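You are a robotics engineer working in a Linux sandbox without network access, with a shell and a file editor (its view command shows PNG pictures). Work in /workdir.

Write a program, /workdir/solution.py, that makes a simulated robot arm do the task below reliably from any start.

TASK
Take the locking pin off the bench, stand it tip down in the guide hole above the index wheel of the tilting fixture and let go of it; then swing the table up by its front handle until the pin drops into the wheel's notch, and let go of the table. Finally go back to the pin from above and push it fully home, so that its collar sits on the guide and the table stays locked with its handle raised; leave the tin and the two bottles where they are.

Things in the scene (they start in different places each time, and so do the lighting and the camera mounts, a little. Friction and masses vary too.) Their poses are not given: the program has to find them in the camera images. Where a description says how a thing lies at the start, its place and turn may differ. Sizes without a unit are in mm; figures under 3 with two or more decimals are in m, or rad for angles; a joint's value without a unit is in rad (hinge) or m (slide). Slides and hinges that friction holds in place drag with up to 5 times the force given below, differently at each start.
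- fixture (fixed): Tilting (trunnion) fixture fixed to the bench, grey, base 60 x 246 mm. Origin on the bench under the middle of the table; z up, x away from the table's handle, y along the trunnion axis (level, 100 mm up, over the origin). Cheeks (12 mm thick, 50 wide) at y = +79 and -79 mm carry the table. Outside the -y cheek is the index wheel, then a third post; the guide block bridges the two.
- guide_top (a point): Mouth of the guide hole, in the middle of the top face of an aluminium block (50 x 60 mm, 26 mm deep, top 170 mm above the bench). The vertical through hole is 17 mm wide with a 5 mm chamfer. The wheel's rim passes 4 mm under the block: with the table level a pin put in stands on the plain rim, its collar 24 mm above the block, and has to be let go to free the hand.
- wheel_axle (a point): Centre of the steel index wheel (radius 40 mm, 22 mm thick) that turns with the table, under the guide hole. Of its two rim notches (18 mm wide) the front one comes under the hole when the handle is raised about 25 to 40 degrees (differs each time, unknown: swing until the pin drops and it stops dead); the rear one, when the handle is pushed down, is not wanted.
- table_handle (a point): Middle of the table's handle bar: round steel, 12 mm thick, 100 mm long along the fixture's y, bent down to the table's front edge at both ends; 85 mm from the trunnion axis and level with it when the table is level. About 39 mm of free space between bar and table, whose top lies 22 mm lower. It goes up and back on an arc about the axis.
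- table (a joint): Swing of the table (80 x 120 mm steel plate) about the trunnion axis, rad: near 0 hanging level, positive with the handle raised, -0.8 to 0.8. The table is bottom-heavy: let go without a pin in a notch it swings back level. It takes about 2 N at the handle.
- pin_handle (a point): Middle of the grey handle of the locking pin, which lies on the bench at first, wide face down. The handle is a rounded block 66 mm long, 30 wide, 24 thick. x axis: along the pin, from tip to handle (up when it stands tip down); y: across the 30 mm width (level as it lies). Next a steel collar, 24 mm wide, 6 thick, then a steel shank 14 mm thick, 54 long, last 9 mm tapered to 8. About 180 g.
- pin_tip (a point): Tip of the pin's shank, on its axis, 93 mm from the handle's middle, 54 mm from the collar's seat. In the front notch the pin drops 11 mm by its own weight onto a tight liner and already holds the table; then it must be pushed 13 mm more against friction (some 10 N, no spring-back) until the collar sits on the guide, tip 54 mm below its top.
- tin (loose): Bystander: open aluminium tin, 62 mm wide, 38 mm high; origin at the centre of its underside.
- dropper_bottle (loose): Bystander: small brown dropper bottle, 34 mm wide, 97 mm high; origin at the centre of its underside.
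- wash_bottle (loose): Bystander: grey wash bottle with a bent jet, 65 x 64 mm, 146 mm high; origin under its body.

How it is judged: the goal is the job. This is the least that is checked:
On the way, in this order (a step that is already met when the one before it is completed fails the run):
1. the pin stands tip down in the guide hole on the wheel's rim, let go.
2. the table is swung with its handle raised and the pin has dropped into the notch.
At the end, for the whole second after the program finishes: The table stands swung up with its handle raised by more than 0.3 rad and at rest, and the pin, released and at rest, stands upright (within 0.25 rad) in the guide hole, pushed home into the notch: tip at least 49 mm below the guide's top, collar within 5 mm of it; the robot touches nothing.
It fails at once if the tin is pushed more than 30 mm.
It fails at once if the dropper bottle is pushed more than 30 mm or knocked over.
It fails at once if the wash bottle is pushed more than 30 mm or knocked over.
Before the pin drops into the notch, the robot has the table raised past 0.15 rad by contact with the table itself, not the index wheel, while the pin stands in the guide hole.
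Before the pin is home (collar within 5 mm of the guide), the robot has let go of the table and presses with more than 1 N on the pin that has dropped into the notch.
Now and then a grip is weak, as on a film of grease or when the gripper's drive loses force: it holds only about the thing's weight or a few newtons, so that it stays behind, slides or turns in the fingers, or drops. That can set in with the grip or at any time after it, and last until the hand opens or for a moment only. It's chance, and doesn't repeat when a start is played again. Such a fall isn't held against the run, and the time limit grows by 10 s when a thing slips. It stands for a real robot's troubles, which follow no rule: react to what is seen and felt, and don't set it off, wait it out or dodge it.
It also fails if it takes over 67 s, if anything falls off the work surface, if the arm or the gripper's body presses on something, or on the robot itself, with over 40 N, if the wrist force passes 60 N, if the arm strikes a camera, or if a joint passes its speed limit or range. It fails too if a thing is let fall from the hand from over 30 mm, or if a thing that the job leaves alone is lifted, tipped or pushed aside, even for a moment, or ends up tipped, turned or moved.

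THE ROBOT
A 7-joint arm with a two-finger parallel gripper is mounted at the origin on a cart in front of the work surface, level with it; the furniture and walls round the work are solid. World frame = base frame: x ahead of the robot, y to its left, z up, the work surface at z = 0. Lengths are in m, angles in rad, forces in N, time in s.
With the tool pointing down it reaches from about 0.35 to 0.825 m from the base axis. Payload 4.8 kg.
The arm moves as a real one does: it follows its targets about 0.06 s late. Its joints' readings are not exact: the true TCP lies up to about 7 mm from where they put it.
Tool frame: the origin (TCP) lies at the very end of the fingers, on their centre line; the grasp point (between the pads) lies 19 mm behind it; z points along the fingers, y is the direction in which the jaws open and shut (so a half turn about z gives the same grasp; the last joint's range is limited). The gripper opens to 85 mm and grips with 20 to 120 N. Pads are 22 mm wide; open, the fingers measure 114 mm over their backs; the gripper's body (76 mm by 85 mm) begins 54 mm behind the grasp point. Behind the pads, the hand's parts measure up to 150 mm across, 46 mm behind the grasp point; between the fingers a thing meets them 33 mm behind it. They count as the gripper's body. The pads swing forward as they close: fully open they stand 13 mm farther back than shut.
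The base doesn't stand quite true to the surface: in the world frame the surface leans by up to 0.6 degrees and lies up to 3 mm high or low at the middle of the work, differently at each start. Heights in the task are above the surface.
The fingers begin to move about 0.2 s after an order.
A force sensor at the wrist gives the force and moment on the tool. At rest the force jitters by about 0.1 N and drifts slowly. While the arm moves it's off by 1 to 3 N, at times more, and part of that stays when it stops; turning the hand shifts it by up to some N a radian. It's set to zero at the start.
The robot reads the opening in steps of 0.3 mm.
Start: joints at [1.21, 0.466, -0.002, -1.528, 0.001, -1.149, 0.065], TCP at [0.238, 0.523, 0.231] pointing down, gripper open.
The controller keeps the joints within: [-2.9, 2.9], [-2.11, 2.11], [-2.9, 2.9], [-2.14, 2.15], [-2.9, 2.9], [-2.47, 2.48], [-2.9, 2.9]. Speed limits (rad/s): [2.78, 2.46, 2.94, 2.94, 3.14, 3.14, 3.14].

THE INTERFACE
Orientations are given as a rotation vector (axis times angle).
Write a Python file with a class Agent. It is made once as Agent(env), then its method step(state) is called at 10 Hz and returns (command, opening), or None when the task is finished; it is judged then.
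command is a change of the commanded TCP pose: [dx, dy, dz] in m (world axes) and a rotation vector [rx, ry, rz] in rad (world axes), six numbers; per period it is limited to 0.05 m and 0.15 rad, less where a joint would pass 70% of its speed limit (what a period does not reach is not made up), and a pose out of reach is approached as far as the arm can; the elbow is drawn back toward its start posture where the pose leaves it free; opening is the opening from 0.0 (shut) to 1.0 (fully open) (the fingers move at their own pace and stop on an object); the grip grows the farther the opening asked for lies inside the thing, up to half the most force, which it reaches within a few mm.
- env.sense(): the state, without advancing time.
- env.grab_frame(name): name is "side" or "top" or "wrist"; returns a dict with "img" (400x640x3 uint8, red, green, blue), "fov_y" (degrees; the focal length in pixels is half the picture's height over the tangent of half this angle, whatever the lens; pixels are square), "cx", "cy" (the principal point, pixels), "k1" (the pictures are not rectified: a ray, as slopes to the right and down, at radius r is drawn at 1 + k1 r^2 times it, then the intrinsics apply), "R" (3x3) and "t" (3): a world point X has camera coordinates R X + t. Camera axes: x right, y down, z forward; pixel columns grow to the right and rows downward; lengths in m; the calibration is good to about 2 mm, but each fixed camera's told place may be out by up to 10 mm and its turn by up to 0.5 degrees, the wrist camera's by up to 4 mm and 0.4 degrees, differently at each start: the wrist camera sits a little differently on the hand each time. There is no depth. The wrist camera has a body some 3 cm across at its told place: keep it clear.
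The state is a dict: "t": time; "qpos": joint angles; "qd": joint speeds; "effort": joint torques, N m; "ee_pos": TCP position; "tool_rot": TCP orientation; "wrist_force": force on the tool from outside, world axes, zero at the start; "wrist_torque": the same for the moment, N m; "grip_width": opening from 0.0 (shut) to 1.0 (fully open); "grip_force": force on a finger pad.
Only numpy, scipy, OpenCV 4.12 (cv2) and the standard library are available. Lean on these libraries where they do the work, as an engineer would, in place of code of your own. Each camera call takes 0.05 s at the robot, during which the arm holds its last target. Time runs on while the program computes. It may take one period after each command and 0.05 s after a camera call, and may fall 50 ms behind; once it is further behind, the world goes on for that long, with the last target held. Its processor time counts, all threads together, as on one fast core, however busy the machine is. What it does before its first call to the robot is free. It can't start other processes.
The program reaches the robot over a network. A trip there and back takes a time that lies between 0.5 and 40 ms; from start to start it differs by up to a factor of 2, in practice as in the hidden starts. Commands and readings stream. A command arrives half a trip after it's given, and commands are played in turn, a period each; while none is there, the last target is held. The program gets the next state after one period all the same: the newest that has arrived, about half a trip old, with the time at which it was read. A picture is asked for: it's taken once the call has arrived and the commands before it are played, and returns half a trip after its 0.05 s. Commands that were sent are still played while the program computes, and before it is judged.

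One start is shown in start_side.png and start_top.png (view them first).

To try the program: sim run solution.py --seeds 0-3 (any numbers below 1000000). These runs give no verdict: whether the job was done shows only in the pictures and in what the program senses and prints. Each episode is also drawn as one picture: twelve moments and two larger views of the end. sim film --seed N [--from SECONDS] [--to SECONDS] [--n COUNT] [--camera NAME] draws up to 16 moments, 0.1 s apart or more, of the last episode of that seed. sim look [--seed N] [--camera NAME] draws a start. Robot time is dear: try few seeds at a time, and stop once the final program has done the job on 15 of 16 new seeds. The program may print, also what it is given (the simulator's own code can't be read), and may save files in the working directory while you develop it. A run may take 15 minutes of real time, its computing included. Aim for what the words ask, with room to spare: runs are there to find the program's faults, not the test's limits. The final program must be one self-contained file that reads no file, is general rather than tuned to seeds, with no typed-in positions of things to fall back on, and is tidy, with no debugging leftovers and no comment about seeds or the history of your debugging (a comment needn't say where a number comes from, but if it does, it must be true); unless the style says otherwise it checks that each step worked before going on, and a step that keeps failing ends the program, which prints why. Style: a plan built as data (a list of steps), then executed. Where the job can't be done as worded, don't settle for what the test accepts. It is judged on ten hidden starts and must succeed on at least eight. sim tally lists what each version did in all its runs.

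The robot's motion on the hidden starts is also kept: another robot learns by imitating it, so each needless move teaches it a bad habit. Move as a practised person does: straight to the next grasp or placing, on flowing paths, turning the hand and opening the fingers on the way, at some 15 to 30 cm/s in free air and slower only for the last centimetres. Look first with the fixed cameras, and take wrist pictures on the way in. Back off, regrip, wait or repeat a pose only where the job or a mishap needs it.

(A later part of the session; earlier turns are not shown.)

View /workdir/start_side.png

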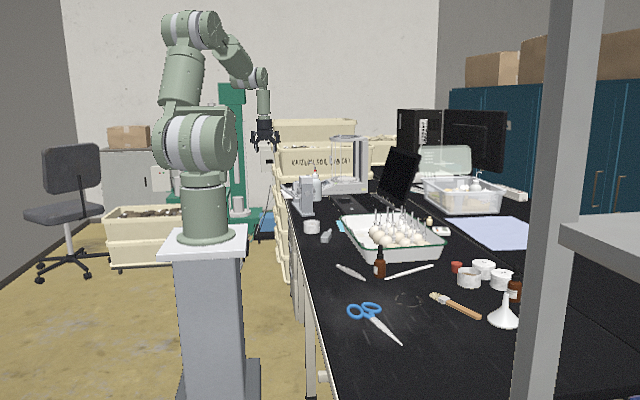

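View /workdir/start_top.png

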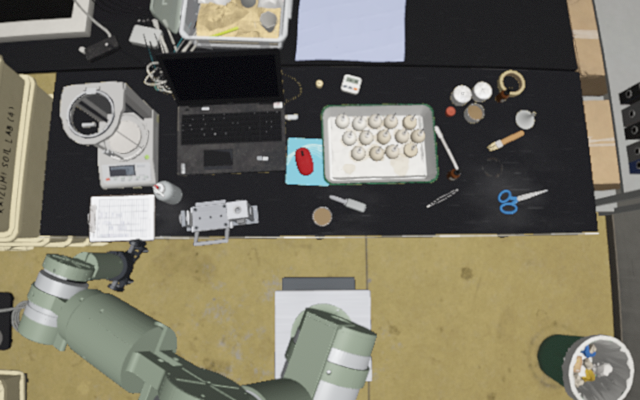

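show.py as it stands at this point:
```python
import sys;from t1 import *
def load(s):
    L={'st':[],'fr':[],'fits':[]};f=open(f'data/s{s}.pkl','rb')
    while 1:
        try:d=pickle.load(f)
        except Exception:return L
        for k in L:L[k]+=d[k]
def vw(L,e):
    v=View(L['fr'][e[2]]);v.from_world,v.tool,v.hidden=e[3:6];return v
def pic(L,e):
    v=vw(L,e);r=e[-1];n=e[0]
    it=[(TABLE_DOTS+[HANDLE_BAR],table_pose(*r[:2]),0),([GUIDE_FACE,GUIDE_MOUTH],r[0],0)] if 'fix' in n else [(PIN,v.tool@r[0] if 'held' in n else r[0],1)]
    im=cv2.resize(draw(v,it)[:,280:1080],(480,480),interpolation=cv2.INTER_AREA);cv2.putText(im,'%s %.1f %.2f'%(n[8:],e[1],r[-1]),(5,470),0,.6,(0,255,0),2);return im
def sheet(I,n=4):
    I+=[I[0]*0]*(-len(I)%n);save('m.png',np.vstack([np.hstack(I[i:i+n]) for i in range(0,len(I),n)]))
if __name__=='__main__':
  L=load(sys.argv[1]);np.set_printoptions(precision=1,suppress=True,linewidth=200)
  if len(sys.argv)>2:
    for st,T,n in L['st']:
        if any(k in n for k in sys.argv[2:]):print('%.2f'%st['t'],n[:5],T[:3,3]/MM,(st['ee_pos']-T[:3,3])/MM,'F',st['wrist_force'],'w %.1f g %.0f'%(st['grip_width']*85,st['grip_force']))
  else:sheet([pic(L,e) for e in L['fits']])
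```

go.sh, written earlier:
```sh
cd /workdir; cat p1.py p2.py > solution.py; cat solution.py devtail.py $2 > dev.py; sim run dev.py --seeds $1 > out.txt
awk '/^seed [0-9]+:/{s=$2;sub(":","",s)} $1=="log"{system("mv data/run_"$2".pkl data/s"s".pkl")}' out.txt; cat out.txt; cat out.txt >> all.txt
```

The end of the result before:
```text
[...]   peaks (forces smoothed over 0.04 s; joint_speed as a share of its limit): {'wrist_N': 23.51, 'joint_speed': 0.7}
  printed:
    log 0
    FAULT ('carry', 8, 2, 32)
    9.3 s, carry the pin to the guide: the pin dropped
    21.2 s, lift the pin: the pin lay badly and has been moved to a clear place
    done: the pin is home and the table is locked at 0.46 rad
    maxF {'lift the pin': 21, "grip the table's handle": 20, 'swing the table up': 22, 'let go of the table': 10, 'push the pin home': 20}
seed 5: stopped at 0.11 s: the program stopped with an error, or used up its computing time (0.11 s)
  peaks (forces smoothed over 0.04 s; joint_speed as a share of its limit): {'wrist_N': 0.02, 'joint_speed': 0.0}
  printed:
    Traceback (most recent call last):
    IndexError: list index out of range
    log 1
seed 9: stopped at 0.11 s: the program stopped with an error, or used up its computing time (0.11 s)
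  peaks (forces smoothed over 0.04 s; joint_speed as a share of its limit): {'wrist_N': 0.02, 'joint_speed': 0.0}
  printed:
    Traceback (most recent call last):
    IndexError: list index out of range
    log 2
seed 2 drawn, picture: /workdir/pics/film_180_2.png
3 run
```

```bash
cd /workdir && sed "s/FAULTS/[('carry',5,2,32),('carry',9,2,32)]/" fault.py > f.py && bash go.sh 5,9 f.py | grep -v "^      " | cut -c1-220
```

```text
seed 5: stopped at 30.67 s: the force at the wrist passed 60 N (30.67 s, 1.25 s of it while the program computed)
  peaks (forces smoothed over 0.04 s; joint_speed as a share of its limit): {'wrist_N': 64.9, 'joint_speed': 0.78}
  printed:
    log 0
    FAULT ('carry', 5, 2, 32)
    9.4 s, carry the pin to the guide: the pin dropped
    21.0 s, lower the pin onto the wheel: the tip missed the hole
    22.9 s, lower the pin onto the wheel: the tip missed the hole
seed 9: ran (44.93 s, 1.43 s of it while the program computed)
  peaks (forces smoothed over 0.04 s; joint_speed as a share of its limit): {'wrist_N': 25.34, 'joint_speed': 0.51}
  printed:
    log 1
    FAULT ('carry', 9, 2, 32)
    8.9 s, carry the pin to the guide: the pin dropped
    19.6 s, lift the pin: the pin lay badly and has been moved to a clear place
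    done: the pin is home and the table is locked at 0.45 rad
    maxF {'lift the pin': 22, "grip the table's handle": 8, 'swing the table up': 18, 'let go of the table': 12, 'push the pin home': 25}
seed 5 drawn, picture: /workdir/pics/film_182_5.png
seed 9 drawn, picture: /workdir/pics/film_182_9.png
2 run
```

```bash
cd /workdir && sed -n 1,45p out.txt | cut -c1-160; python3 show.py 5; python3 show.py 5 "grip the table" swing | tail -50
```

View /workdir/m.png

View /workdir/pics/film_182_5.png

```text
seed 5: stopped at 30.67 s: the force at the wrist passed 60 N (30.67 s, 1.25 s of it while the program computed)
  peaks (forces smoothed over 0.04 s; joint_speed as a share of its limit): {'wrist_N': 64.9, 'joint_speed': 0.78}
  printed:
    log 0
      2.3 fixture [480.  303.6  -1.7] [99.9  5.4  0. ] [0.014, 0.871]
      5.0 lying_pin [ 389.9 -315.     1.5] [-68.2 -73.1   0. ] [0.766]
      grasp (array([ 30.,   0.,  20., -21.,   0.]), 'room 65.4') d=98
      6.1 lying_pin [ 389.5 -315.1    2.1] [-68.1 -73.2   0. ] [0.924]
      8.3 held_pin [-16.9   0.6 -12.6] [-88.8   0.4 -45.9] [0.948]
    FAULT ('carry', 5, 2, 32)
    9.4 s, carry the pin to the guide: the pin dropped
      10.1 standing_pin [482.4 216.2 229.7] [-4.  19.9 97.9] [0.0]
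      10.1 fallen_pin [ 401.  -199.    10.1] [-85.9 -51.2   0. ] [0.927]
      12.1 fallen_pin [ 403.7 -197.7    6.6] [-85.3 -52.1  -0. ] [0.949]
      grasp (array([ 30.,   0.,  20., -21.,   0.]), 'room 55.3') d=78
      13.4 fallen_pin [ 403.5 -198.2    7. ] [-85.4 -52.1  -0. ] [0.947]
      15.7 held_pin [-15.6   0.4 -13.6] [-88.6   0.  -46.5] [0.974]
      19.5 held_pin [-14.7   0.1 -16. ] [-87.6   0.  -48.2] [0.932]
      19.5 fixture [480.5 304.5  -0.8] [99.8  6.   0. ] [0.027, 0.831]
      21.0 standing_pin [485.7 196.5 229.4] [-1.6 -5.6 99.8] [0.336]
    21.0 s, lower the pin onto the wheel: the tip missed the hole
      21.9 held_pin [-14.6   0.1 -16.4] [-87.6   0.  -48.2] [0.712]
      21.9 fixture [480.7 304.6  -0.4] [99.8  6.3  0. ] [0.026, 0.844]
      22.9 standing_pin [494.2 189.6 230. ] [  8.5 -14.4  98.6] [0.229]
    22.9 s, lower the pin onto the wheel: the tip missed the hole
      23.8 held_pin [-14.9   0.2 -15.6] [-87.9   0.  -47.7] [0.923]
      23.8 fixture [480.7 304.6  -0.6] [99.8  6.2  0. ] [0.026, 0.81]
      27.5 standing_pin [491.  205.7 232.4] [ 5.1  5.1 99.7] [0.694]
      29.9 fixture [480.7 302.7  -2.4] [99.9  4.9  0. ] [-0.004, 0.92]
seed 9: ran (44.93 s, 1.43 s of it while the program computed)
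  peaks (forces smoothed over 0.04 s; joint_speed as a share of its limit): {'wrist_N': 25.34, 'joint_speed': 0.51}
  printed:
    log 1
      2.4 fixture [449.6 276.7  -4.6] [97.4 22.8  0. ] [0.041, 0.857]
      4.1 lying_pin [433.1 -78.7   4.7] [-51.3 -85.8   0. ] [0.921]
      grasp (array([ 30.,   0.,  20., -21.,   0.]), 'room 11.5') d=54
      5.2 lying_pin [433.2 -78.5   5.5] [-51.3 -85.8   0. ] [0.936]
      7.5 held_pin [-17.2   0.5 -12.1] [-88.2   0.3 -47.2] [0.991]
    FAULT ('carry', 9, 2, 32)
    8.9 s, carry the pin to the guide: the pin dropped
      9.6 standing_pin [466.9 166.7 227.4] [ -8.  -12.5  98.9] [0.227]
      9.6 fallen_pin [444.5  30.7  10. ] [-28.6 -95.8   0. ] [0.766]
      11.7 fallen_pin [444.5  35.1   4.5] [-31.1 -95.   -0. ] [0.952]
      grasp (array([ 20.,   0.,  10., -21.,   0.]), 'room -1.9') d=46
      13.7 fallen_pin [443.9  32.6   5.3] [-30.8 -95.1  -3.5] [0.914]
27.48 grip  [530.8 214.7 240.8] [-37.9  -4.7 -19. ] F [ 4.5  0.4 -3.5] w 61.9 g 0
27.79 grip  [533.8 216.2 242.2] [-37.7 -11.9 -13.5] F [ 3.5  0.5 -3.2] w 61.9 g 0
27.89 grip  [532.5 217.7 240.9] [-34.8 -15.7 -12.2] F [ 4.2  1.  -2.9] w 61.9 g 0
27.99 grip  [528.7 219.9 237.9] [-28.  -20.2  -9.7] F [ 4.2 -0.2 -2.5] w 48.9 g 0
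28.09 grip  [523.2 223.1 233.5] [-18.3 -21.7  -5.5] F [ 3.5 -0.1 -2.2] w 34.7 g 0
28.19 grip  [516.3 227.1 228.2] [ -9.4 -19.3  -3.4] F [ 3.8  1.7 -1.4] w 33.9 g 0
28.29 grip  [508.8 231.4 222.2] [ -2.8 -16.   -6.2] F [ 4.9  1.3 -3.2] w 33.9 g 0
28.39 grip  [501.1 235.9 216.1] [ -0.7 -17.   -5.9] F [ 5.   0.5 -2.7] w 33.9 g 0
28.49 grip  [493.4 240.4 210. ] [  0.9 -18.6  -1.1] F [ 3.6  1.4 -1.7] w 33.9 g 1
28.59 grip  [485.6 244.8 203.9] [  3.4 -18.8   4.3] F [5.1 0.5 0.6] w 33.9 g 1
28.69 grip  [477.9 249.3 197.8] [  5.3 -18.3   6.4] F [4.3 1.3 2. ] w 33.9 g 2
28.79 grip  [470.2 253.8 191.7] [  6.  -18.3   5.9] F [ 0.8  1.4 -0.9] w 33.9 g 0
28.89 grip  [462.4 258.2 185.7] [  5.8 -18.1   5.2] F [ 1.9  0.7 -2.1] w 33.9 g 0
28.99 grip  [454.7 262.7 179.6] [  5.8 -17.6   4.9] F [ 2.3  1.3 -1.9] w 33.9 g 0
29.09 grip  [447.  267.2 173.5] [  6.1 -17.2   5. ] F [ 2.2  0.9 -2.7] w 33.9 g 0
29.19 grip  [439.3 271.7 167.4] [  6.3 -16.9   5.3] F [ 0.6  0.7 -1.1] w 33.9 g 0
29.29 grip  [431.5 276.1 161.3] [  6.5 -16.6   5.6] F [ 0.7  1.1 -1.5] w 33.9 g 0
29.39 grip  [423.8 280.6 155.2] [  6.6 -16.2   5.8] F [ 0.1  0.2 -1.2] w 33.9 g 0
29.49 grip  [416.3 284.9 149.2] [  6.5 -15.8   5.8] F [ 0.2  1.6 -0.1] w 33.9 g 0
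29.59 grip  [409.5 288.9 143.9] [  5.6 -15.1   5.3] F [ 0.9 -0.   0.5] w 33.9 g 0
29.69 grip  [403.9 292.1 139.5] [  3.6 -14.1   4.4] F [-0.5  0.7 -0.9] w 33.9 g 0
29.79 grip  [400.1 294.3 136.5] [  0.7 -13.    3.1] F [-1.3  0.6 -0.9] w 33.9 g 0
29.89 grip  [397.9 295.6 134.1] [ -2.4 -11.9   2.2] F [-1.7 -0.5  0. ] w 33.9 g 0
30.04 grip  [397.  296.1 130.9] [-5.7 -9.6  2.5] F [-0.4 -0.8  0.2] w 33.9 g 0
30.14 grip  [396.8 296.1 125.3] [-7.2 -6.5  4. ] F [-0.8  0.2 -0.2] w 33.9 g 0
30.24 grip  [396.7 296.  117. ] [-9.1 -7.3  8.2] F [-0.8  0.3  0.5] w 33.9 g 0
30.34 grip  [396.7 295.8 106.7] [-9.7 -6.3 11.7] F [-0.8  0.3  0.7] w 33.9 g 0
30.44 grip  [396.7 295.7  96.4] [-10.7  -5.5  11.2] F [-0.8  0.   0.9] w 33.9 g 0
30.54 grip  [384.3 289.9  97.6] [ 0.  0. -3.] F [10.3  3.7 -0.2] w 34.1 g 5
30.64 grip  [384.3 289.9  99.2] [ -0.7  -0.1 -15.2] F [53.8  9.2 10.1] w 34.1 g 26
```

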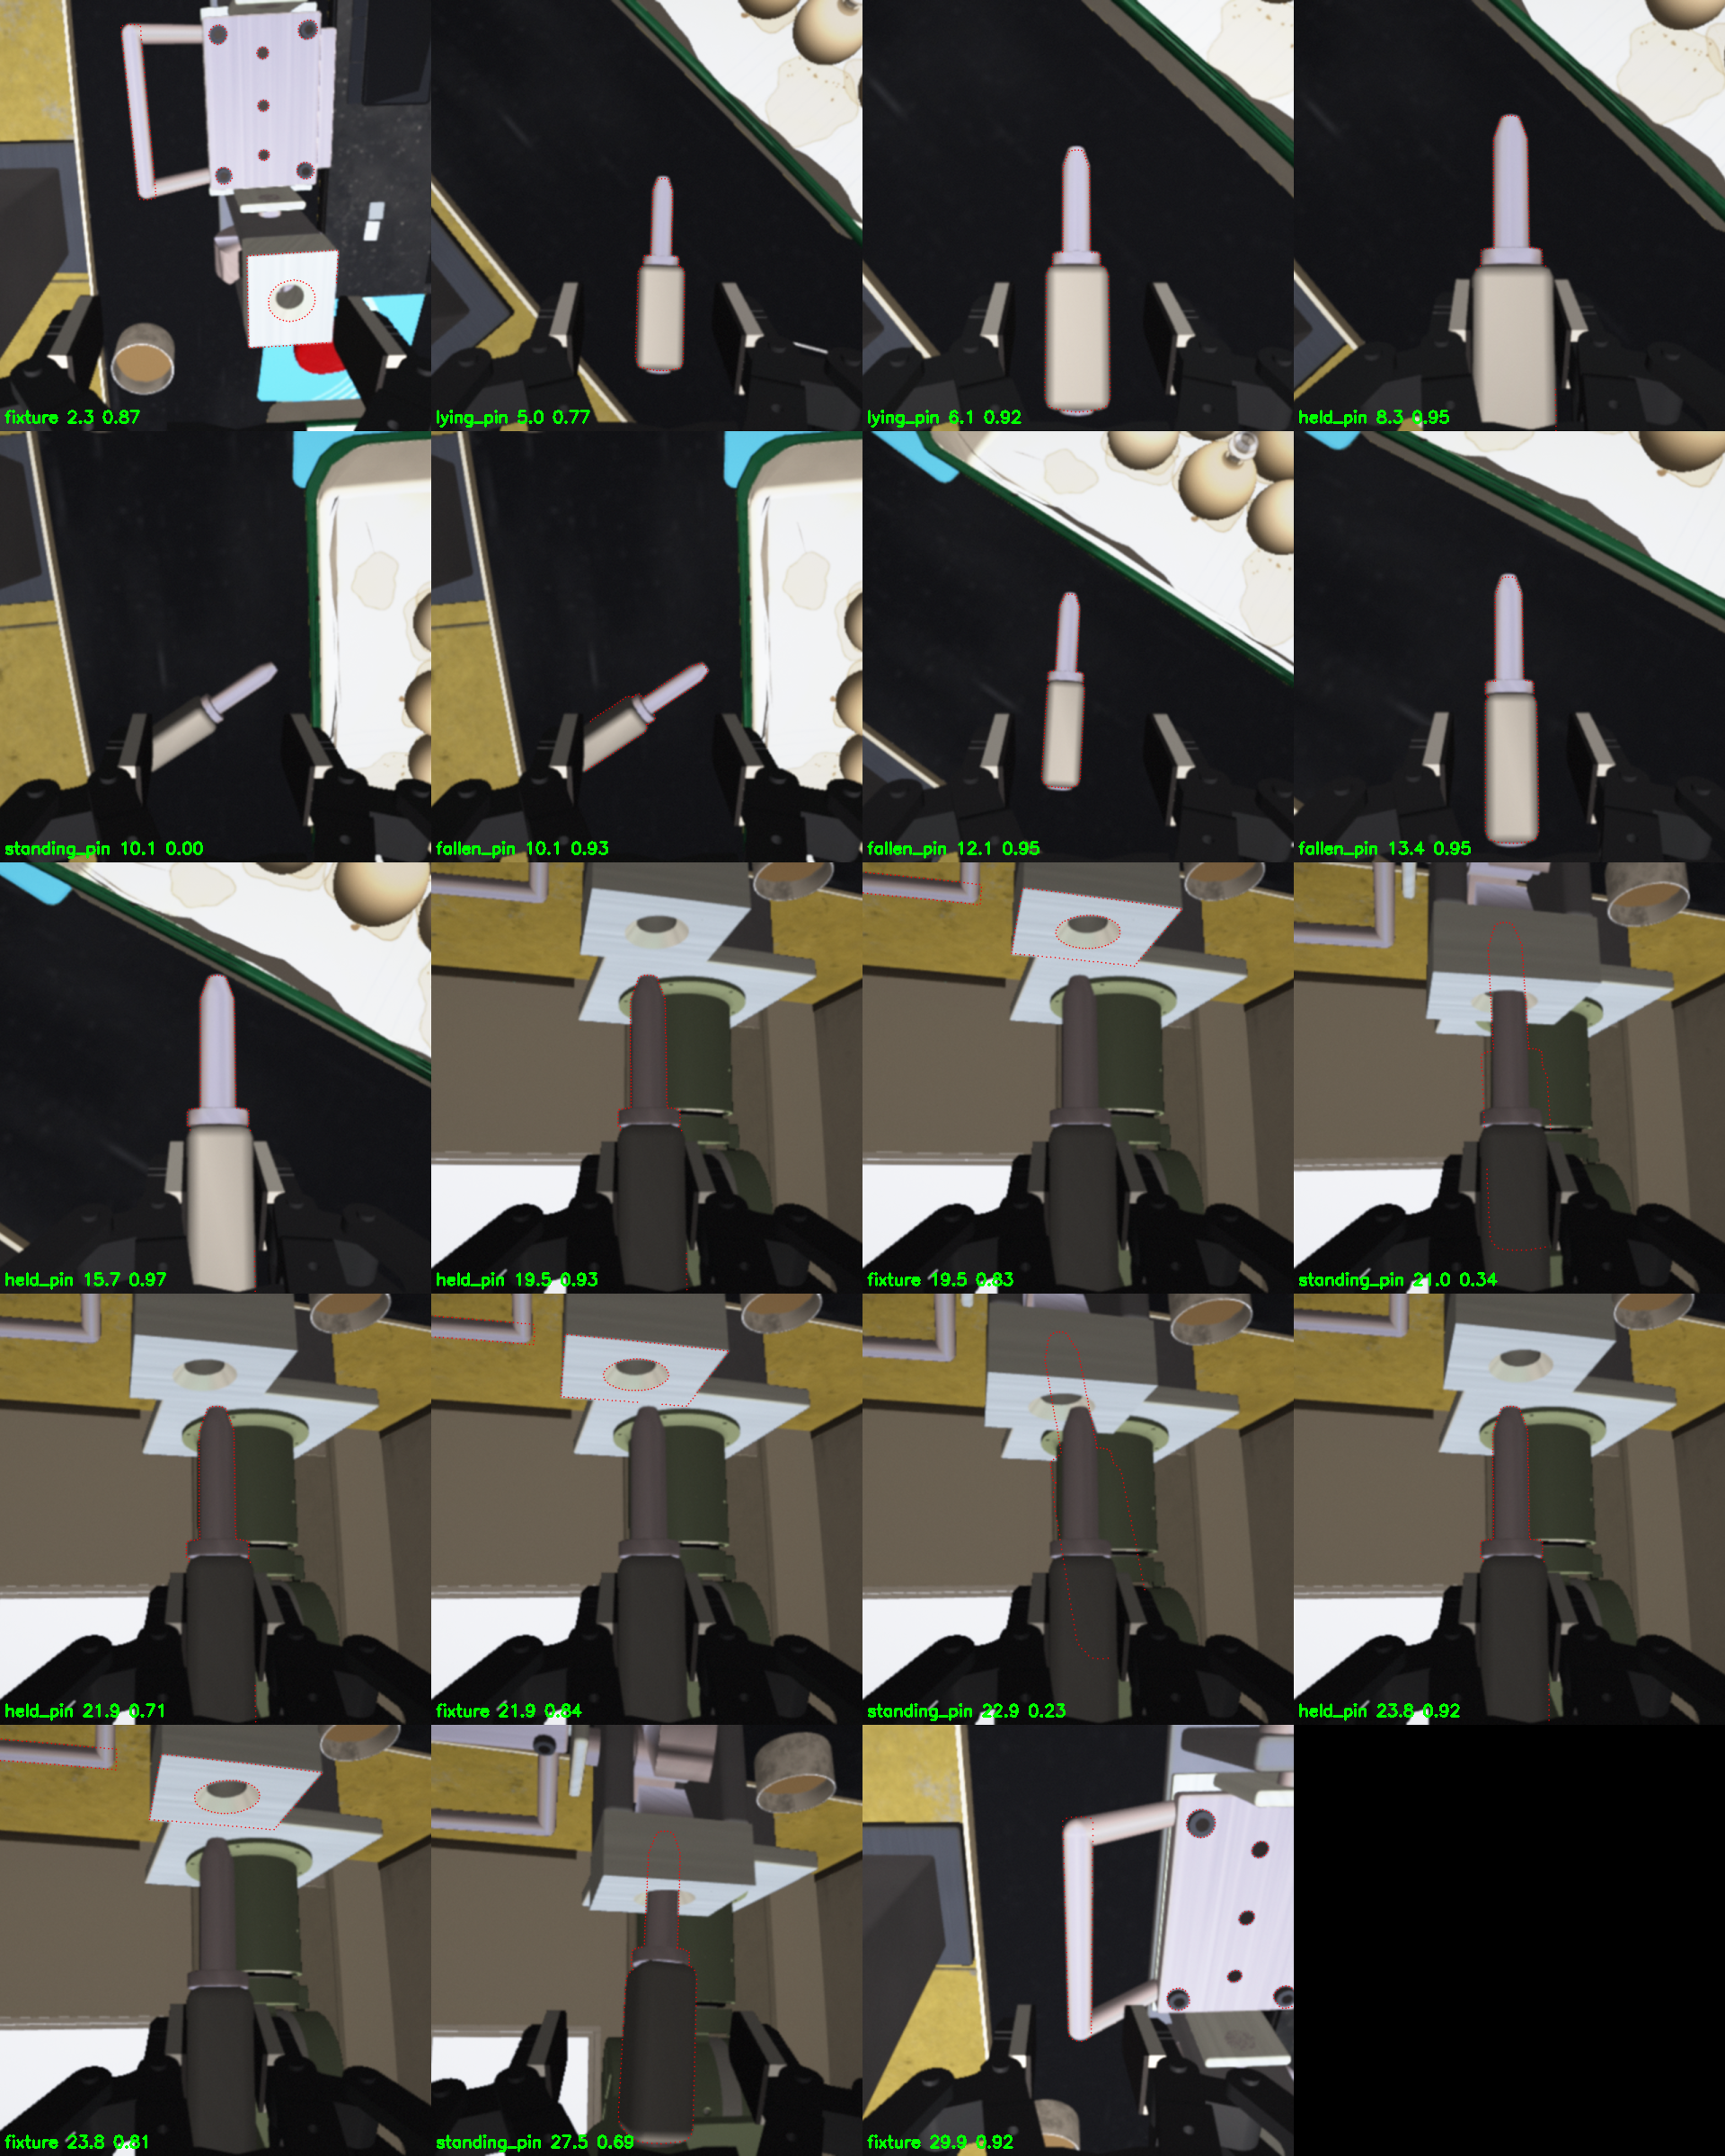

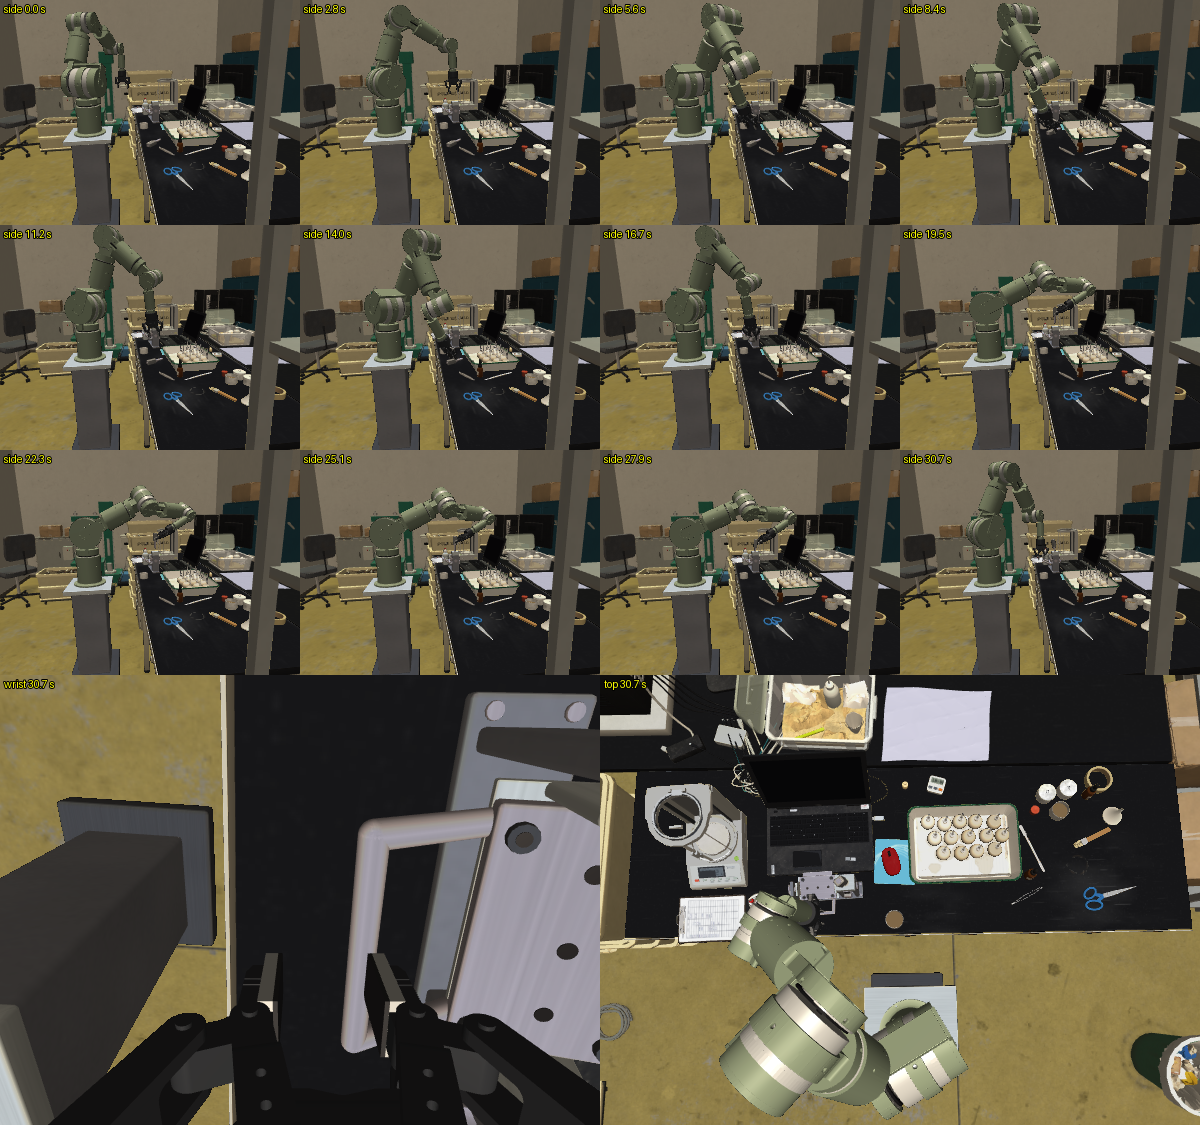

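```bash
cd /workdir && cat > d7.py <<'E'
from show import *
np.set_printoptions(precision=2,suppress=True,linewidth=200)
L=load(5)
for st,T,n in L['st'][::2]:
    if st['t']>15:print('%.1f'%st['t'],n[:8],st['qpos'],((st['ee_pos']-T[:3,3])/MM).round(0),rotation_between(T,pose(st['ee_pos'],st['tool_rot'])),st['wrist_force'].round(0))
for s in [*range(33),1007,1013,133,158]:
    L=load(s);S=[(st,T,n) for st,T,n in L['st'] if n[:5] in('aim t','lower') or n=='let go of the pin']
    if not S:continue
    Q=np.array([a[0]['qpos'] for a in S]);t=[e for e in L['fits'] if 'fix' in e[0]][0][-1][0]
    H=[(st['ee_pos']-T[:3,3])/MM for st,T,n in L['st'] if 'handle' in n]
    print(s,t[:2,3],round(heading(t)/DEG),Q.min(0),Q.max(0),H[-9].round(0) if H else '')
E
python3 d7.py
```

```text
15.0 lift the [-0.86  0.66  0.06 -2.1   1.09 -0.54 -2.36] [-0.  1. -1.] [ 0. -0. -0.] [-3. -3. 13.]
15.2 lift the [-0.86  0.66  0.06 -2.1   1.09 -0.54 -2.35] [  0.   0. -13.] [ 0.    0.   -0.01] [-1. -1. -1.]
15.4 lift the [-0.84  0.62  0.04 -2.1   1.06 -0.57 -2.3 ] [ -2.   1. -28.] [ 0.01  0.   -0.01] [-0. -1. -2.]
15.6 lift the [-0.8   0.55  0.   -2.1   1.   -0.62 -2.2 ] [ -1.   1. -18.] [ 0.    0.   -0.01] [-1. -2. -2.]
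15.9 carry th [-0.77  0.5  -0.02 -2.09  0.96 -0.65 -2.14] [-1. -0. -2.] [ 0.01 -0.01 -0.02] [-0. -1. -1.]
16.1 carry th [-0.75  0.49 -0.03 -2.09  0.92 -0.66 -2.12] [ -4. -10.  -9.] [ 0.04 -0.01 -0.07] [-1. -2. -1.]
16.3 carry th [-0.66  0.47 -0.04 -2.08  0.83 -0.66 -2.05] [ -7. -18. -17.] [ 0.07 -0.02 -0.14] [ 0. -2. -2.]
16.5 carry th [-0.5   0.41 -0.07 -2.06  0.66 -0.66 -1.93] [ -7. -24. -18.] [ 0.08 -0.03 -0.16] [ 1. -1. -1.]
16.7 carry th [-0.32  0.37 -0.09 -2.04  0.46 -0.7  -1.8 ] [ -5. -23. -16.] [ 0.08 -0.04 -0.16] [-0. -2. -1.]
16.9 carry th [-0.15  0.34 -0.09 -2.01  0.27 -0.75 -1.69] [ -5. -22. -16.] [ 0.08 -0.04 -0.14] [-1. -1. -2.]
17.1 carry th [ 0.    0.33 -0.09 -1.97  0.11 -0.83 -1.57] [ -6. -21. -14.] [ 0.08 -0.05 -0.05] [ 1. -1. -1.]
17.3 carry th [ 0.14  0.34 -0.09 -1.91 -0.02 -0.94 -1.39] [ -4. -18.  -7.] [ 0.08 -0.07  0.06] [ 0. -1.  1.]
17.5 carry th [ 0.24  0.4  -0.09 -1.8  -0.09 -1.09 -1.16] [ -4. -15.  -6.] [ 0.09 -0.07  0.11] [ 0.  0. -2.]
17.7 carry th [ 0.3   0.49 -0.09 -1.67 -0.12 -1.27 -0.95] [ -5. -17.  -7.] [ 0.09 -0.07  0.11] [-0.  0. -3.]
17.9 carry th [ 0.34  0.59 -0.08 -1.52 -0.13 -1.46 -0.77] [ -4. -17.  -7.] [ 0.08 -0.07  0.11] [ 2. -0. -3.]
18.1 carry th [ 0.35  0.7  -0.06 -1.37 -0.13 -1.66 -0.6 ] [ -3. -19.  -6.] [ 0.08 -0.07  0.11] [ 3.  1. -2.]
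18.3 carry th [ 0.35  0.81 -0.04 -1.2  -0.11 -1.85 -0.44] [ -3. -18.  -6.] [ 0.07 -0.07  0.12] [ 1.  2. -3.]
18.5 aim the  [ 0.34  0.92 -0.01 -1.03 -0.08 -2.04 -0.28] [ -3. -16.  -6.] [ 0.07 -0.07  0.12] [ 5. -0. -3.]
18.7 aim the  [ 0.31  1.02  0.03 -0.87 -0.03 -2.22 -0.09] [ -3. -18.  -5.] [ 0.05 -0.06  0.1 ] [ 4.  1. -4.]
18.9 aim the  [ 0.3   1.1   0.07 -0.72  0.02 -2.37  0.08] [ -4. -23.  -1.] [ 0.02 -0.03  0.05] [ 3.  0. -4.]
19.1 aim the  [ 0.3   1.16  0.14 -0.61  0.06 -2.45  0.23] [ -3. -22.   1.] [-0.01 -0.01  0.01] [ 4.  1. -5.]
19.3 aim the  [ 0.23  1.15  0.47 -0.62 -0.05 -2.47  0.43] [-1. -6. -7.] [-0.01 -0.    0.  ] [ 5.  1. -5.]
19.5 lower th [ 0.09  1.11  0.84 -0.73 -0.18 -2.47  0.62] [-0.  2.  2.] [ 0.02 -0.    0.01] [ 4.  2. -4.]
19.7 lower th [ 0.08  1.12  0.83 -0.73 -0.18 -2.47  0.63] [-1. -4.  6.] [-0.01 -0.   -0.01] [ 4.  1. -4.]
19.9 lower th [ 0.08  1.13  0.83 -0.73 -0.19 -2.47  0.63] [-1. -4.  8.] [-0.01  0.   -0.  ] [ 4. -0. -4.]
20.1 lower th [ 0.08  1.14  0.84 -0.73 -0.2  -2.46  0.62] [-0. -2.  2.] [-0.  0. -0.] [ 4. -0. -5.]
20.3 lower th [ 0.08  1.14  0.84 -0.74 -0.2  -2.46  0.62] [-1. -2.  2.] [-0.  0. -0.] [ 4.  0. -4.]
20.5 lower th [ 0.08  1.14  0.84 -0.74 -0.21 -2.45  0.62] [-1. -1.  3.] [ 0. -0.  0.] [ 4.  0. -4.]
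20.7 lower th [ 0.08  1.14  0.84 -0.74 -0.21 -2.45  0.61] [-1. -1.  3.] [ 0. -0.  0.] [ 4. -0. -4.]
20.9 lower th [ 0.09  1.15  0.82 -0.74 -0.21 -2.44  0.6 ] [-1. -3. -3.] [-0.  0.  0.] [ 3. 13.  4.]
21.3 aim the  [ 0.09  1.15  0.82 -0.74 -0.21 -2.44  0.6 ] [-1. -2. -8.] [-0.  0.  0.] [ 3. 11. -5.]
21.5 aim the  [ 0.09  1.15  0.82 -0.74 -0.21 -2.44  0.6 ] [ -2.  -1. -17.] [-0.  0.  0.] [ 6. 12. -7.]
21.7 aim the  [ 0.09  1.14  0.82 -0.74 -0.2  -2.46  0.61] [ -3.  -0. -16.] [-0.01  0.01  0.  ] [ 4.  0. -5.]
21.9 lower th [ 0.08  1.12  0.85 -0.74 -0.2  -2.47  0.63] [-1. -0. -5.] [ 0. -0. -0.] [ 4.  1. -4.]
22.2 lower th [ 0.07  1.11  0.85 -0.75 -0.19 -2.47  0.63] [-2. -2.  7.] [ 0.   -0.01 -0.  ] [ 4.  0. -4.]
22.4 lower th [ 0.07  1.12  0.84 -0.75 -0.19 -2.47  0.62] [-3. -5. 10.] [ 0.  0. -0.] [ 4.  0. -4.]
22.6 lower th [ 0.08  1.13  0.83 -0.75 -0.2  -2.45  0.6 ] [-3. -3.  2.] [ 0.01  0.   -0.  ] [ 4.  1. -4.]
22.9 lower th [ 0.09  1.14  0.81 -0.75 -0.2  -2.45  0.6 ] [-3. -3. -4.] [-0.  0.  0.] [ 4. -1.  4.]
23.2 aim the  [ 0.09  1.14  0.81 -0.75 -0.2  -2.45  0.6 ] [-3. -4. -6.] [-0.  0.  0.] [ 4. -2.  6.]
23.4 aim the  [ 0.09  1.14  0.81 -0.75 -0.2  -2.45  0.6 ] [ -3.  -7. -12.] [-0.01  0.   -0.  ] [ 4. -0. -4.]
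23.6 aim the  [ 0.09  1.13  0.82 -0.74 -0.19 -2.46  0.62] [ -2.  -6. -10.] [-0.  0. -0.] [ 3. -0. -5.]
23.8 lower th [ 0.09  1.12  0.84 -0.73 -0.18 -2.47  0.64] [-2. -1. -1.] [ 0. -0.  0.] [ 4.  0. -5.]
24.1 lower th [ 0.09  1.11  0.85 -0.73 -0.18 -2.47  0.64] [-2. -0.  8.] [ 0.   -0.01 -0.  ] [ 4.  0. -5.]
24.3 lower th [ 0.08  1.12  0.85 -0.74 -0.18 -2.46  0.64] [-3. -1. 11.] [ 0.01 -0.    0.  ] [ 4.  1. -4.]
24.5 lower th [ 0.08  1.13  0.85 -0.75 -0.19 -2.45  0.63] [-4. -2.  2.] [ 0.  0. -0.] [ 4. -0. -5.]
24.7 lower th [ 0.08  1.14  0.85 -0.75 -0.2  -2.44  0.63] [-3. -2.  1.] [ 0.  0. -0.] [ 4.  0. -5.]
24.9 lower th [ 0.09  1.14  0.82 -0.75 -0.2  -2.44  0.62] [-2. -7.  1.] [-0.01 -0.   -0.  ] [ 4. -0. -4.]
25.1 lower th [ 0.09  1.14  0.82 -0.75 -0.2  -2.44  0.61] [-3. -5.  2.] [-0. -0. -0.] [ 4.  0. -4.]
25.3 lower th [ 0.09  1.14  0.82 -0.75 -0.2  -2.43  0.61] [-4. -4.  2.] [-0.  0. -0.] [15. -6. -0.]
25.5 lower th [ 0.09  1.15  0.82 -0.75 -0.21 -2.43  0.61] [-4. -3.  1.] [-0.  0. -0.] [14. -4. -2.]
25.7 lower th [ 0.1   1.15  0.81 -0.75 -0.21 -2.43  0.6 ] [-4. -2.  1.] [0. 0. 0.] [11. -5. -3.]
25.9 lower th [ 0.1   1.16  0.81 -0.74 -0.21 -2.43  0.59] [-5. -2.  1.] [0. 0. 0.] [ 9. -5. -3.]
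26.1 lower th [ 0.1   1.16  0.81 -0.74 -0.21 -2.42  0.59] [-5. -2.  1.] [0. 0. 0.] [ 6. -3. -4.]
26.3 lower th [ 0.1   1.16  0.81 -0.74 -0.22 -2.42  0.59] [-4. -2.  1.] [0. 0. 0.] [ 4. -1. -4.]
26.5 let go o [ 0.1   1.17  0.81 -0.74 -0.22 -2.42  0.58] [-3. -2.  0.] [ 0. -0.  0.] [ 4.  1. -5.]
26.7 let go o [ 0.1   1.17  0.79 -0.74 -0.22 -2.42  0.57] [-2. -4. -2.] [-0. -0. -0.] [-3.  3. -4.]
26.9 let go o [ 0.1   1.17  0.79 -0.74 -0.22 -2.42  0.57] [-2. -4. -2.] [-0. -0. -0.] [ 4.  0. -3.]
27.1 let go o [ 0.1   1.17  0.79 -0.73 -0.22 -2.42  0.57] [-7. -4. -4.] [-0. -0. -0.] [ 4. -0. -3.]
27.3 let go o [ 0.11  1.18  0.83 -0.69 -0.24 -2.45  0.59] [-22.  -6.  -9.] [-0.   -0.01 -0.01] [ 4.  0. -3.]
27.5 grip the [ 0.09  1.2   0.91 -0.67 -0.27 -2.47  0.62] [-38.  -5. -19.] [ 0.02 -0.01 -0.01] [ 5.  0. -3.]
27.9 grip the [ 0.09  1.18  0.9  -0.67 -0.29 -2.47  0.61] [-35. -16. -12.] [-0.01 -0.01 -0.03] [ 4.  1. -3.]
28.1 grip the [ 0.1   1.18  0.9  -0.65 -0.33 -2.47  0.54] [-18. -22.  -6.] [-0.03  0.   -0.09] [ 3. -0. -2.]
28.3 grip the [ 0.13  1.16  0.88 -0.69 -0.37 -2.41  0.42] [ -3. -16.  -6.] [-0.04  0.03 -0.13] [ 5.  1. -3.]
28.5 grip the [ 0.14  1.06  0.82 -0.87 -0.37 -2.25  0.27] [  1. -19.  -1.] [-0.05  0.04 -0.14] [ 4.  1. -2.]
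28.7 grip the [ 0.16  0.95  0.76 -1.05 -0.37 -2.08  0.13] [  5. -18.   6.] [-0.04  0.03 -0.14] [4. 1. 2.]
28.9 grip the [ 0.19  0.85  0.71 -1.23 -0.37 -1.91  0.01] [  6. -18.   5.] [-0.04  0.03 -0.13] [ 2.  1. -2.]
29.1 grip the [ 0.22  0.75  0.67 -1.39 -0.36 -1.72 -0.11] [  6. -17.   5.] [-0.04  0.04 -0.13] [ 2.  1. -3.]
29.3 grip the [ 0.26  0.65  0.63 -1.54 -0.35 -1.54 -0.22] [  6. -17.   6.] [-0.04  0.04 -0.13] [ 1.  1. -2.]
29.5 grip the [ 0.3   0.56  0.59 -1.69 -0.35 -1.35 -0.33] [  7. -16.   6.] [-0.04  0.05 -0.12] [ 0.  2. -0.]
29.7 grip the [ 0.35  0.47  0.55 -1.84 -0.34 -1.16 -0.43] [  4. -14.   4.] [-0.02  0.04 -0.09] [-0.  1. -1.]
29.9 grip the [ 0.39  0.41  0.5  -1.94 -0.34 -1.02 -0.51] [ -2. -12.   2.] [ 0.    0.02 -0.04] [-2. -1.  0.]
30.1 grip the [ 0.43  0.4   0.46 -1.97 -0.33 -0.95 -0.55] [-7. -7.  4.] [ 0.03  0.01 -0.01] [-1.  0. -0.]
30.3 grip the [ 0.47  0.41  0.41 -1.98 -0.32 -0.91 -0.56] [-10.  -6.  12.] [0.04 0.01 0.  ] [-1.  0.  1.]
30.5 grip the [ 0.51  0.46  0.36 -1.98 -0.32 -0.86 -0.55] [ 0.  0. -3.] [0. 0. 0.] [10.  4. -0.]
0 [0.39 0.3 ] -2 [ 0.95  0.53 -0.23 -1.87 -0.6  -1.75 -0.63] [ 1.19  0.96 -0.16 -1.49 -0.52 -1.31 -0.48] [ 1.  2. 19.]
1 [0.47 0.26] 17 [ 0.72  0.38 -0.28 -2.03 -0.91 -1.39 -0.75] [ 1.15  0.82 -0.1  -1.73 -0.75 -1.07 -0.6 ] [ 1.  3. 21.]
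2 [0.45 0.25] -1 [ 0.66  0.4  -0.2  -2.   -0.75 -1.63 -0.62] [ 1.07  0.88 -0.03 -1.59 -0.61 -1.19 -0.45] [-3. -0.  2.]
4 [0.45 0.24] -1 [ 0.64  0.38 -0.22 -2.   -0.73 -1.59 -0.74] [ 1.05  0.84 -0.06 -1.61 -0.61 -1.16 -0.55] [ 1.  1. 18.]
5 [0.48 0.3 ] 3 [ 0.07  0.92 -0.01 -1.03 -0.27 -2.47 -0.28] [ 0.34  1.19  0.89 -0.59  0.06 -2.04  0.64] [  1. -13.   3.]
6 [0.45 0.27] 5 [ 0.66  0.39 -0.22 -1.98 -0.77 -1.57 -0.75] [ 1.09  0.84 -0.05 -1.6  -0.64 -1.15 -0.57] [-0. -0. 17.]
7 [0.48 0.31] 2 [ 0.75  0.47 -0.19 -1.86 -0.71 -1.68 -0.73] [ 1.06  0.94 -0.08 -1.4  -0.58 -1.22 -0.61] [ 0. -0. 20.]
8 [0.46 0.35] 13 [ 0.68  0.39 -0.17 -1.98 -0.84 -1.61 -0.69] [ 1.14  0.9   0.05 -1.48 -0.69 -1.17 -0.58] [ 0.  0. 20.]
9 [0.45 0.28] 13 [ 0.72  0.39 -0.25 -2.   -0.84 -1.47 -0.73] [ 1.16  0.83 -0.07 -1.68 -0.68 -1.11 -0.59] [-2. -0.  3.]
10 [0.45 0.27] 1 [ 0.62  0.38 -0.16 -1.98 -0.74 -1.65 -0.68] [ 1.05  0.85  0.02 -1.55 -0.62 -1.21 -0.52] [ 0. -0. 19.]
11 [0.42 0.32] -2 [ 0.74  0.42 -0.13 -1.92 -0.63 -1.75 -0.67] [ 1.1   0.91 -0.01 -1.43 -0.53 -1.25 -0.51] [ 1. -1. 19.]
12 [0.44 0.29] 1 [ 0.7   0.41 -0.19 -1.95 -0.7  -1.67 -0.71] [ 1.1   0.89 -0.04 -1.5  -0.58 -1.2  -0.55] [ 1.  1. 18.]
13 [0.46 0.28] 3 [ 0.66  0.41 -0.06 -1.96 -0.71 -1.35 -0.73] [ 0.78  0.52 -0.05 -1.88 -0.63 -1.18 -0.62] 
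14 [0.47 0.28] 15 [ 0.92  0.54 -0.33 -1.94 -0.85 -1.45 -0.7 ] [ 1.21  0.96 -0.25 -1.63 -0.74 -1.11 -0.59] [ 1.  2. 18.]
15 [0.4  0.27] -2 [ 0.95  0.57 -0.27 -1.9  -0.65 -1.71 -0.62] [ 1.18  1.   -0.21 -1.53 -0.56 -1.28 -0.48] [-1. -1.  4.]
16 [0.48 0.33] 5 [ 0.83  0.51 -0.21 -1.8  -0.7  -1.65 -0.74] [ 1.09  0.95 -0.12 -1.37 -0.54 -1.24 -0.65] [ 0.  0. 20.]
17 [0.47 0.27] 5 [ 0.64  0.4  -0.21 -1.97 -0.78 -1.59 -0.75] [ 1.06  0.88 -0.05 -1.54 -0.66 -1.15 -0.59] [ 0. -0. 18.]
18 [0.45 0.3 ] -1 [ 0.93  0.64 -0.27 -1.77 -0.67 -1.76 -0.67] [ 1.12  1.08 -0.22 -1.35 -0.58 -1.32 -0.57] [-1. -1.  4.]
19 [0.43 0.31] -2 [ 0.74  0.43 -0.15 -1.91 -0.65 -1.74 -0.66] [ 1.1   0.91 -0.02 -1.45 -0.55 -1.26 -0.52] [ 1. -0. 20.]
20 [0.41 0.34] 8 [ 0.78  0.39 -0.05 -1.97 -0.71 -1.65 -0.67] [ 1.07  0.75 -0.01 -1.6  -0.6  -1.2  -0.54] 
21 [0.42 0.3 ] -1 [ 0.63  0.38 -0.14 -1.97 -0.7  -1.73 -0.63] [ 1.1   0.87  0.09 -1.53 -0.57 -1.27 -0.47] [ 1. -1. 20.]
22 [0.39 0.36] 11 [ 1.01  0.52 -0.23 -1.8  -0.65 -1.61 -0.69] [ 1.27  0.89 -0.16 -1.51 -0.49 -1.25 -0.6 ] [ 0.  0. 18.]
23 [0.44 0.26] 0 [ 0.96  0.61 -0.31 -1.84 -0.67 -1.67 -0.67] [ 1.15  1.02 -0.26 -1.5  -0.59 -1.27 -0.54] [ 1.  3. 22.]
24 [0.46 0.36] 7 [ 0.71  0.42 -0.17 -1.92 -0.78 -1.73 -0.66] [ 1.13  0.96  0.05 -1.35 -0.64 -1.24 -0.56] [ 0.  0. 19.]
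25 [0.41 0.3 ] 5 [ 0.95  0.47 -0.26 -1.9  -0.61 -1.58 -0.73] [ 1.21  0.86 -0.19 -1.58 -0.49 -1.18 -0.58] [-0.  0. 18.]
26 [0.42 0.31] 11 [ 0.76  0.37 -0.2  -2.03 -0.78 -1.56 -0.69] [ 1.19  0.8  -0.03 -1.61 -0.65 -1.14 -0.55] [ 1.  1. 18.]
27 [0.41 0.29] 4 [ 0.68  0.34 -0.18 -2.05 -0.73 -1.65 -0.66] [ 1.15  0.84  0.03 -1.61 -0.59 -1.2  -0.49] [-2. -1.  4.]
28 [0.47 0.26] -2 [ 0.61  0.42 -0.2  -1.93 -0.73 -1.66 -0.74] [ 1.01  0.89 -0.04 -1.49 -0.6  -1.2  -0.57] [-2. -1.  4.]
29 [0.44 0.35] 3 [ 0.65  0.38 -0.2  -1.96 -0.74 -1.77 -0.63] [ 1.14  0.95  0.11 -1.39 -0.56 -1.26 -0.5 ] [-1. -1.  3.]
30 [0.41 0.33] 9 [ 0.65  0.33 -0.15 -2.06 -0.78 -1.66 -0.62] [ 1.18  0.85  0.13 -1.56 -0.63 -1.2  -0.48] [-2. -0.  3.]
31 [0.46 0.29] 7 [ 0.76  0.43 -0.24 -1.94 -0.73 -1.56 -0.77] [ 1.12  0.89 -0.12 -1.54 -0.6  -1.14 -0.62] [-1. -1.  3.]
32 [0.42 0.34] 3 [ 0.9   0.49 -0.24 -1.83 -0.64 -1.67 -0.69] [ 1.19  0.93 -0.12 -1.43 -0.51 -1.27 -0.58] [-1. -1.  3.]
1007 [0.42 0.32] 1 [ 0.77  0.43 -0.17 -1.93 -0.67 -1.7  -0.66] [ 1.13  0.91 -0.02 -1.46 -0.56 -1.24 -0.52] [-1. -1.  4.]
1013 [0.46 0.31] 6 [ 0.96  0.64 -0.29 -1.8  -0.74 -1.66 -0.68] [ 1.17  1.08 -0.24 -1.41 -0.64 -1.25 -0.6 ] [-2. -1.  4.]
133 [0.43 0.34] 9 [ 0.87  0.46 -0.22 -1.89 -0.71 -1.61 -0.7 ] [ 1.19  0.9  -0.1  -1.5  -0.57 -1.21 -0.6 ] [-1. -1.  4.]
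158 [0.45 0.28] 10 [ 0.67  0.36 -0.23 -2.03 -0.82 -1.53 -0.72] [ 1.12  0.84 -0.03 -1.64 -0.68 -1.12 -0.56] [-2. -1.  3.]
```

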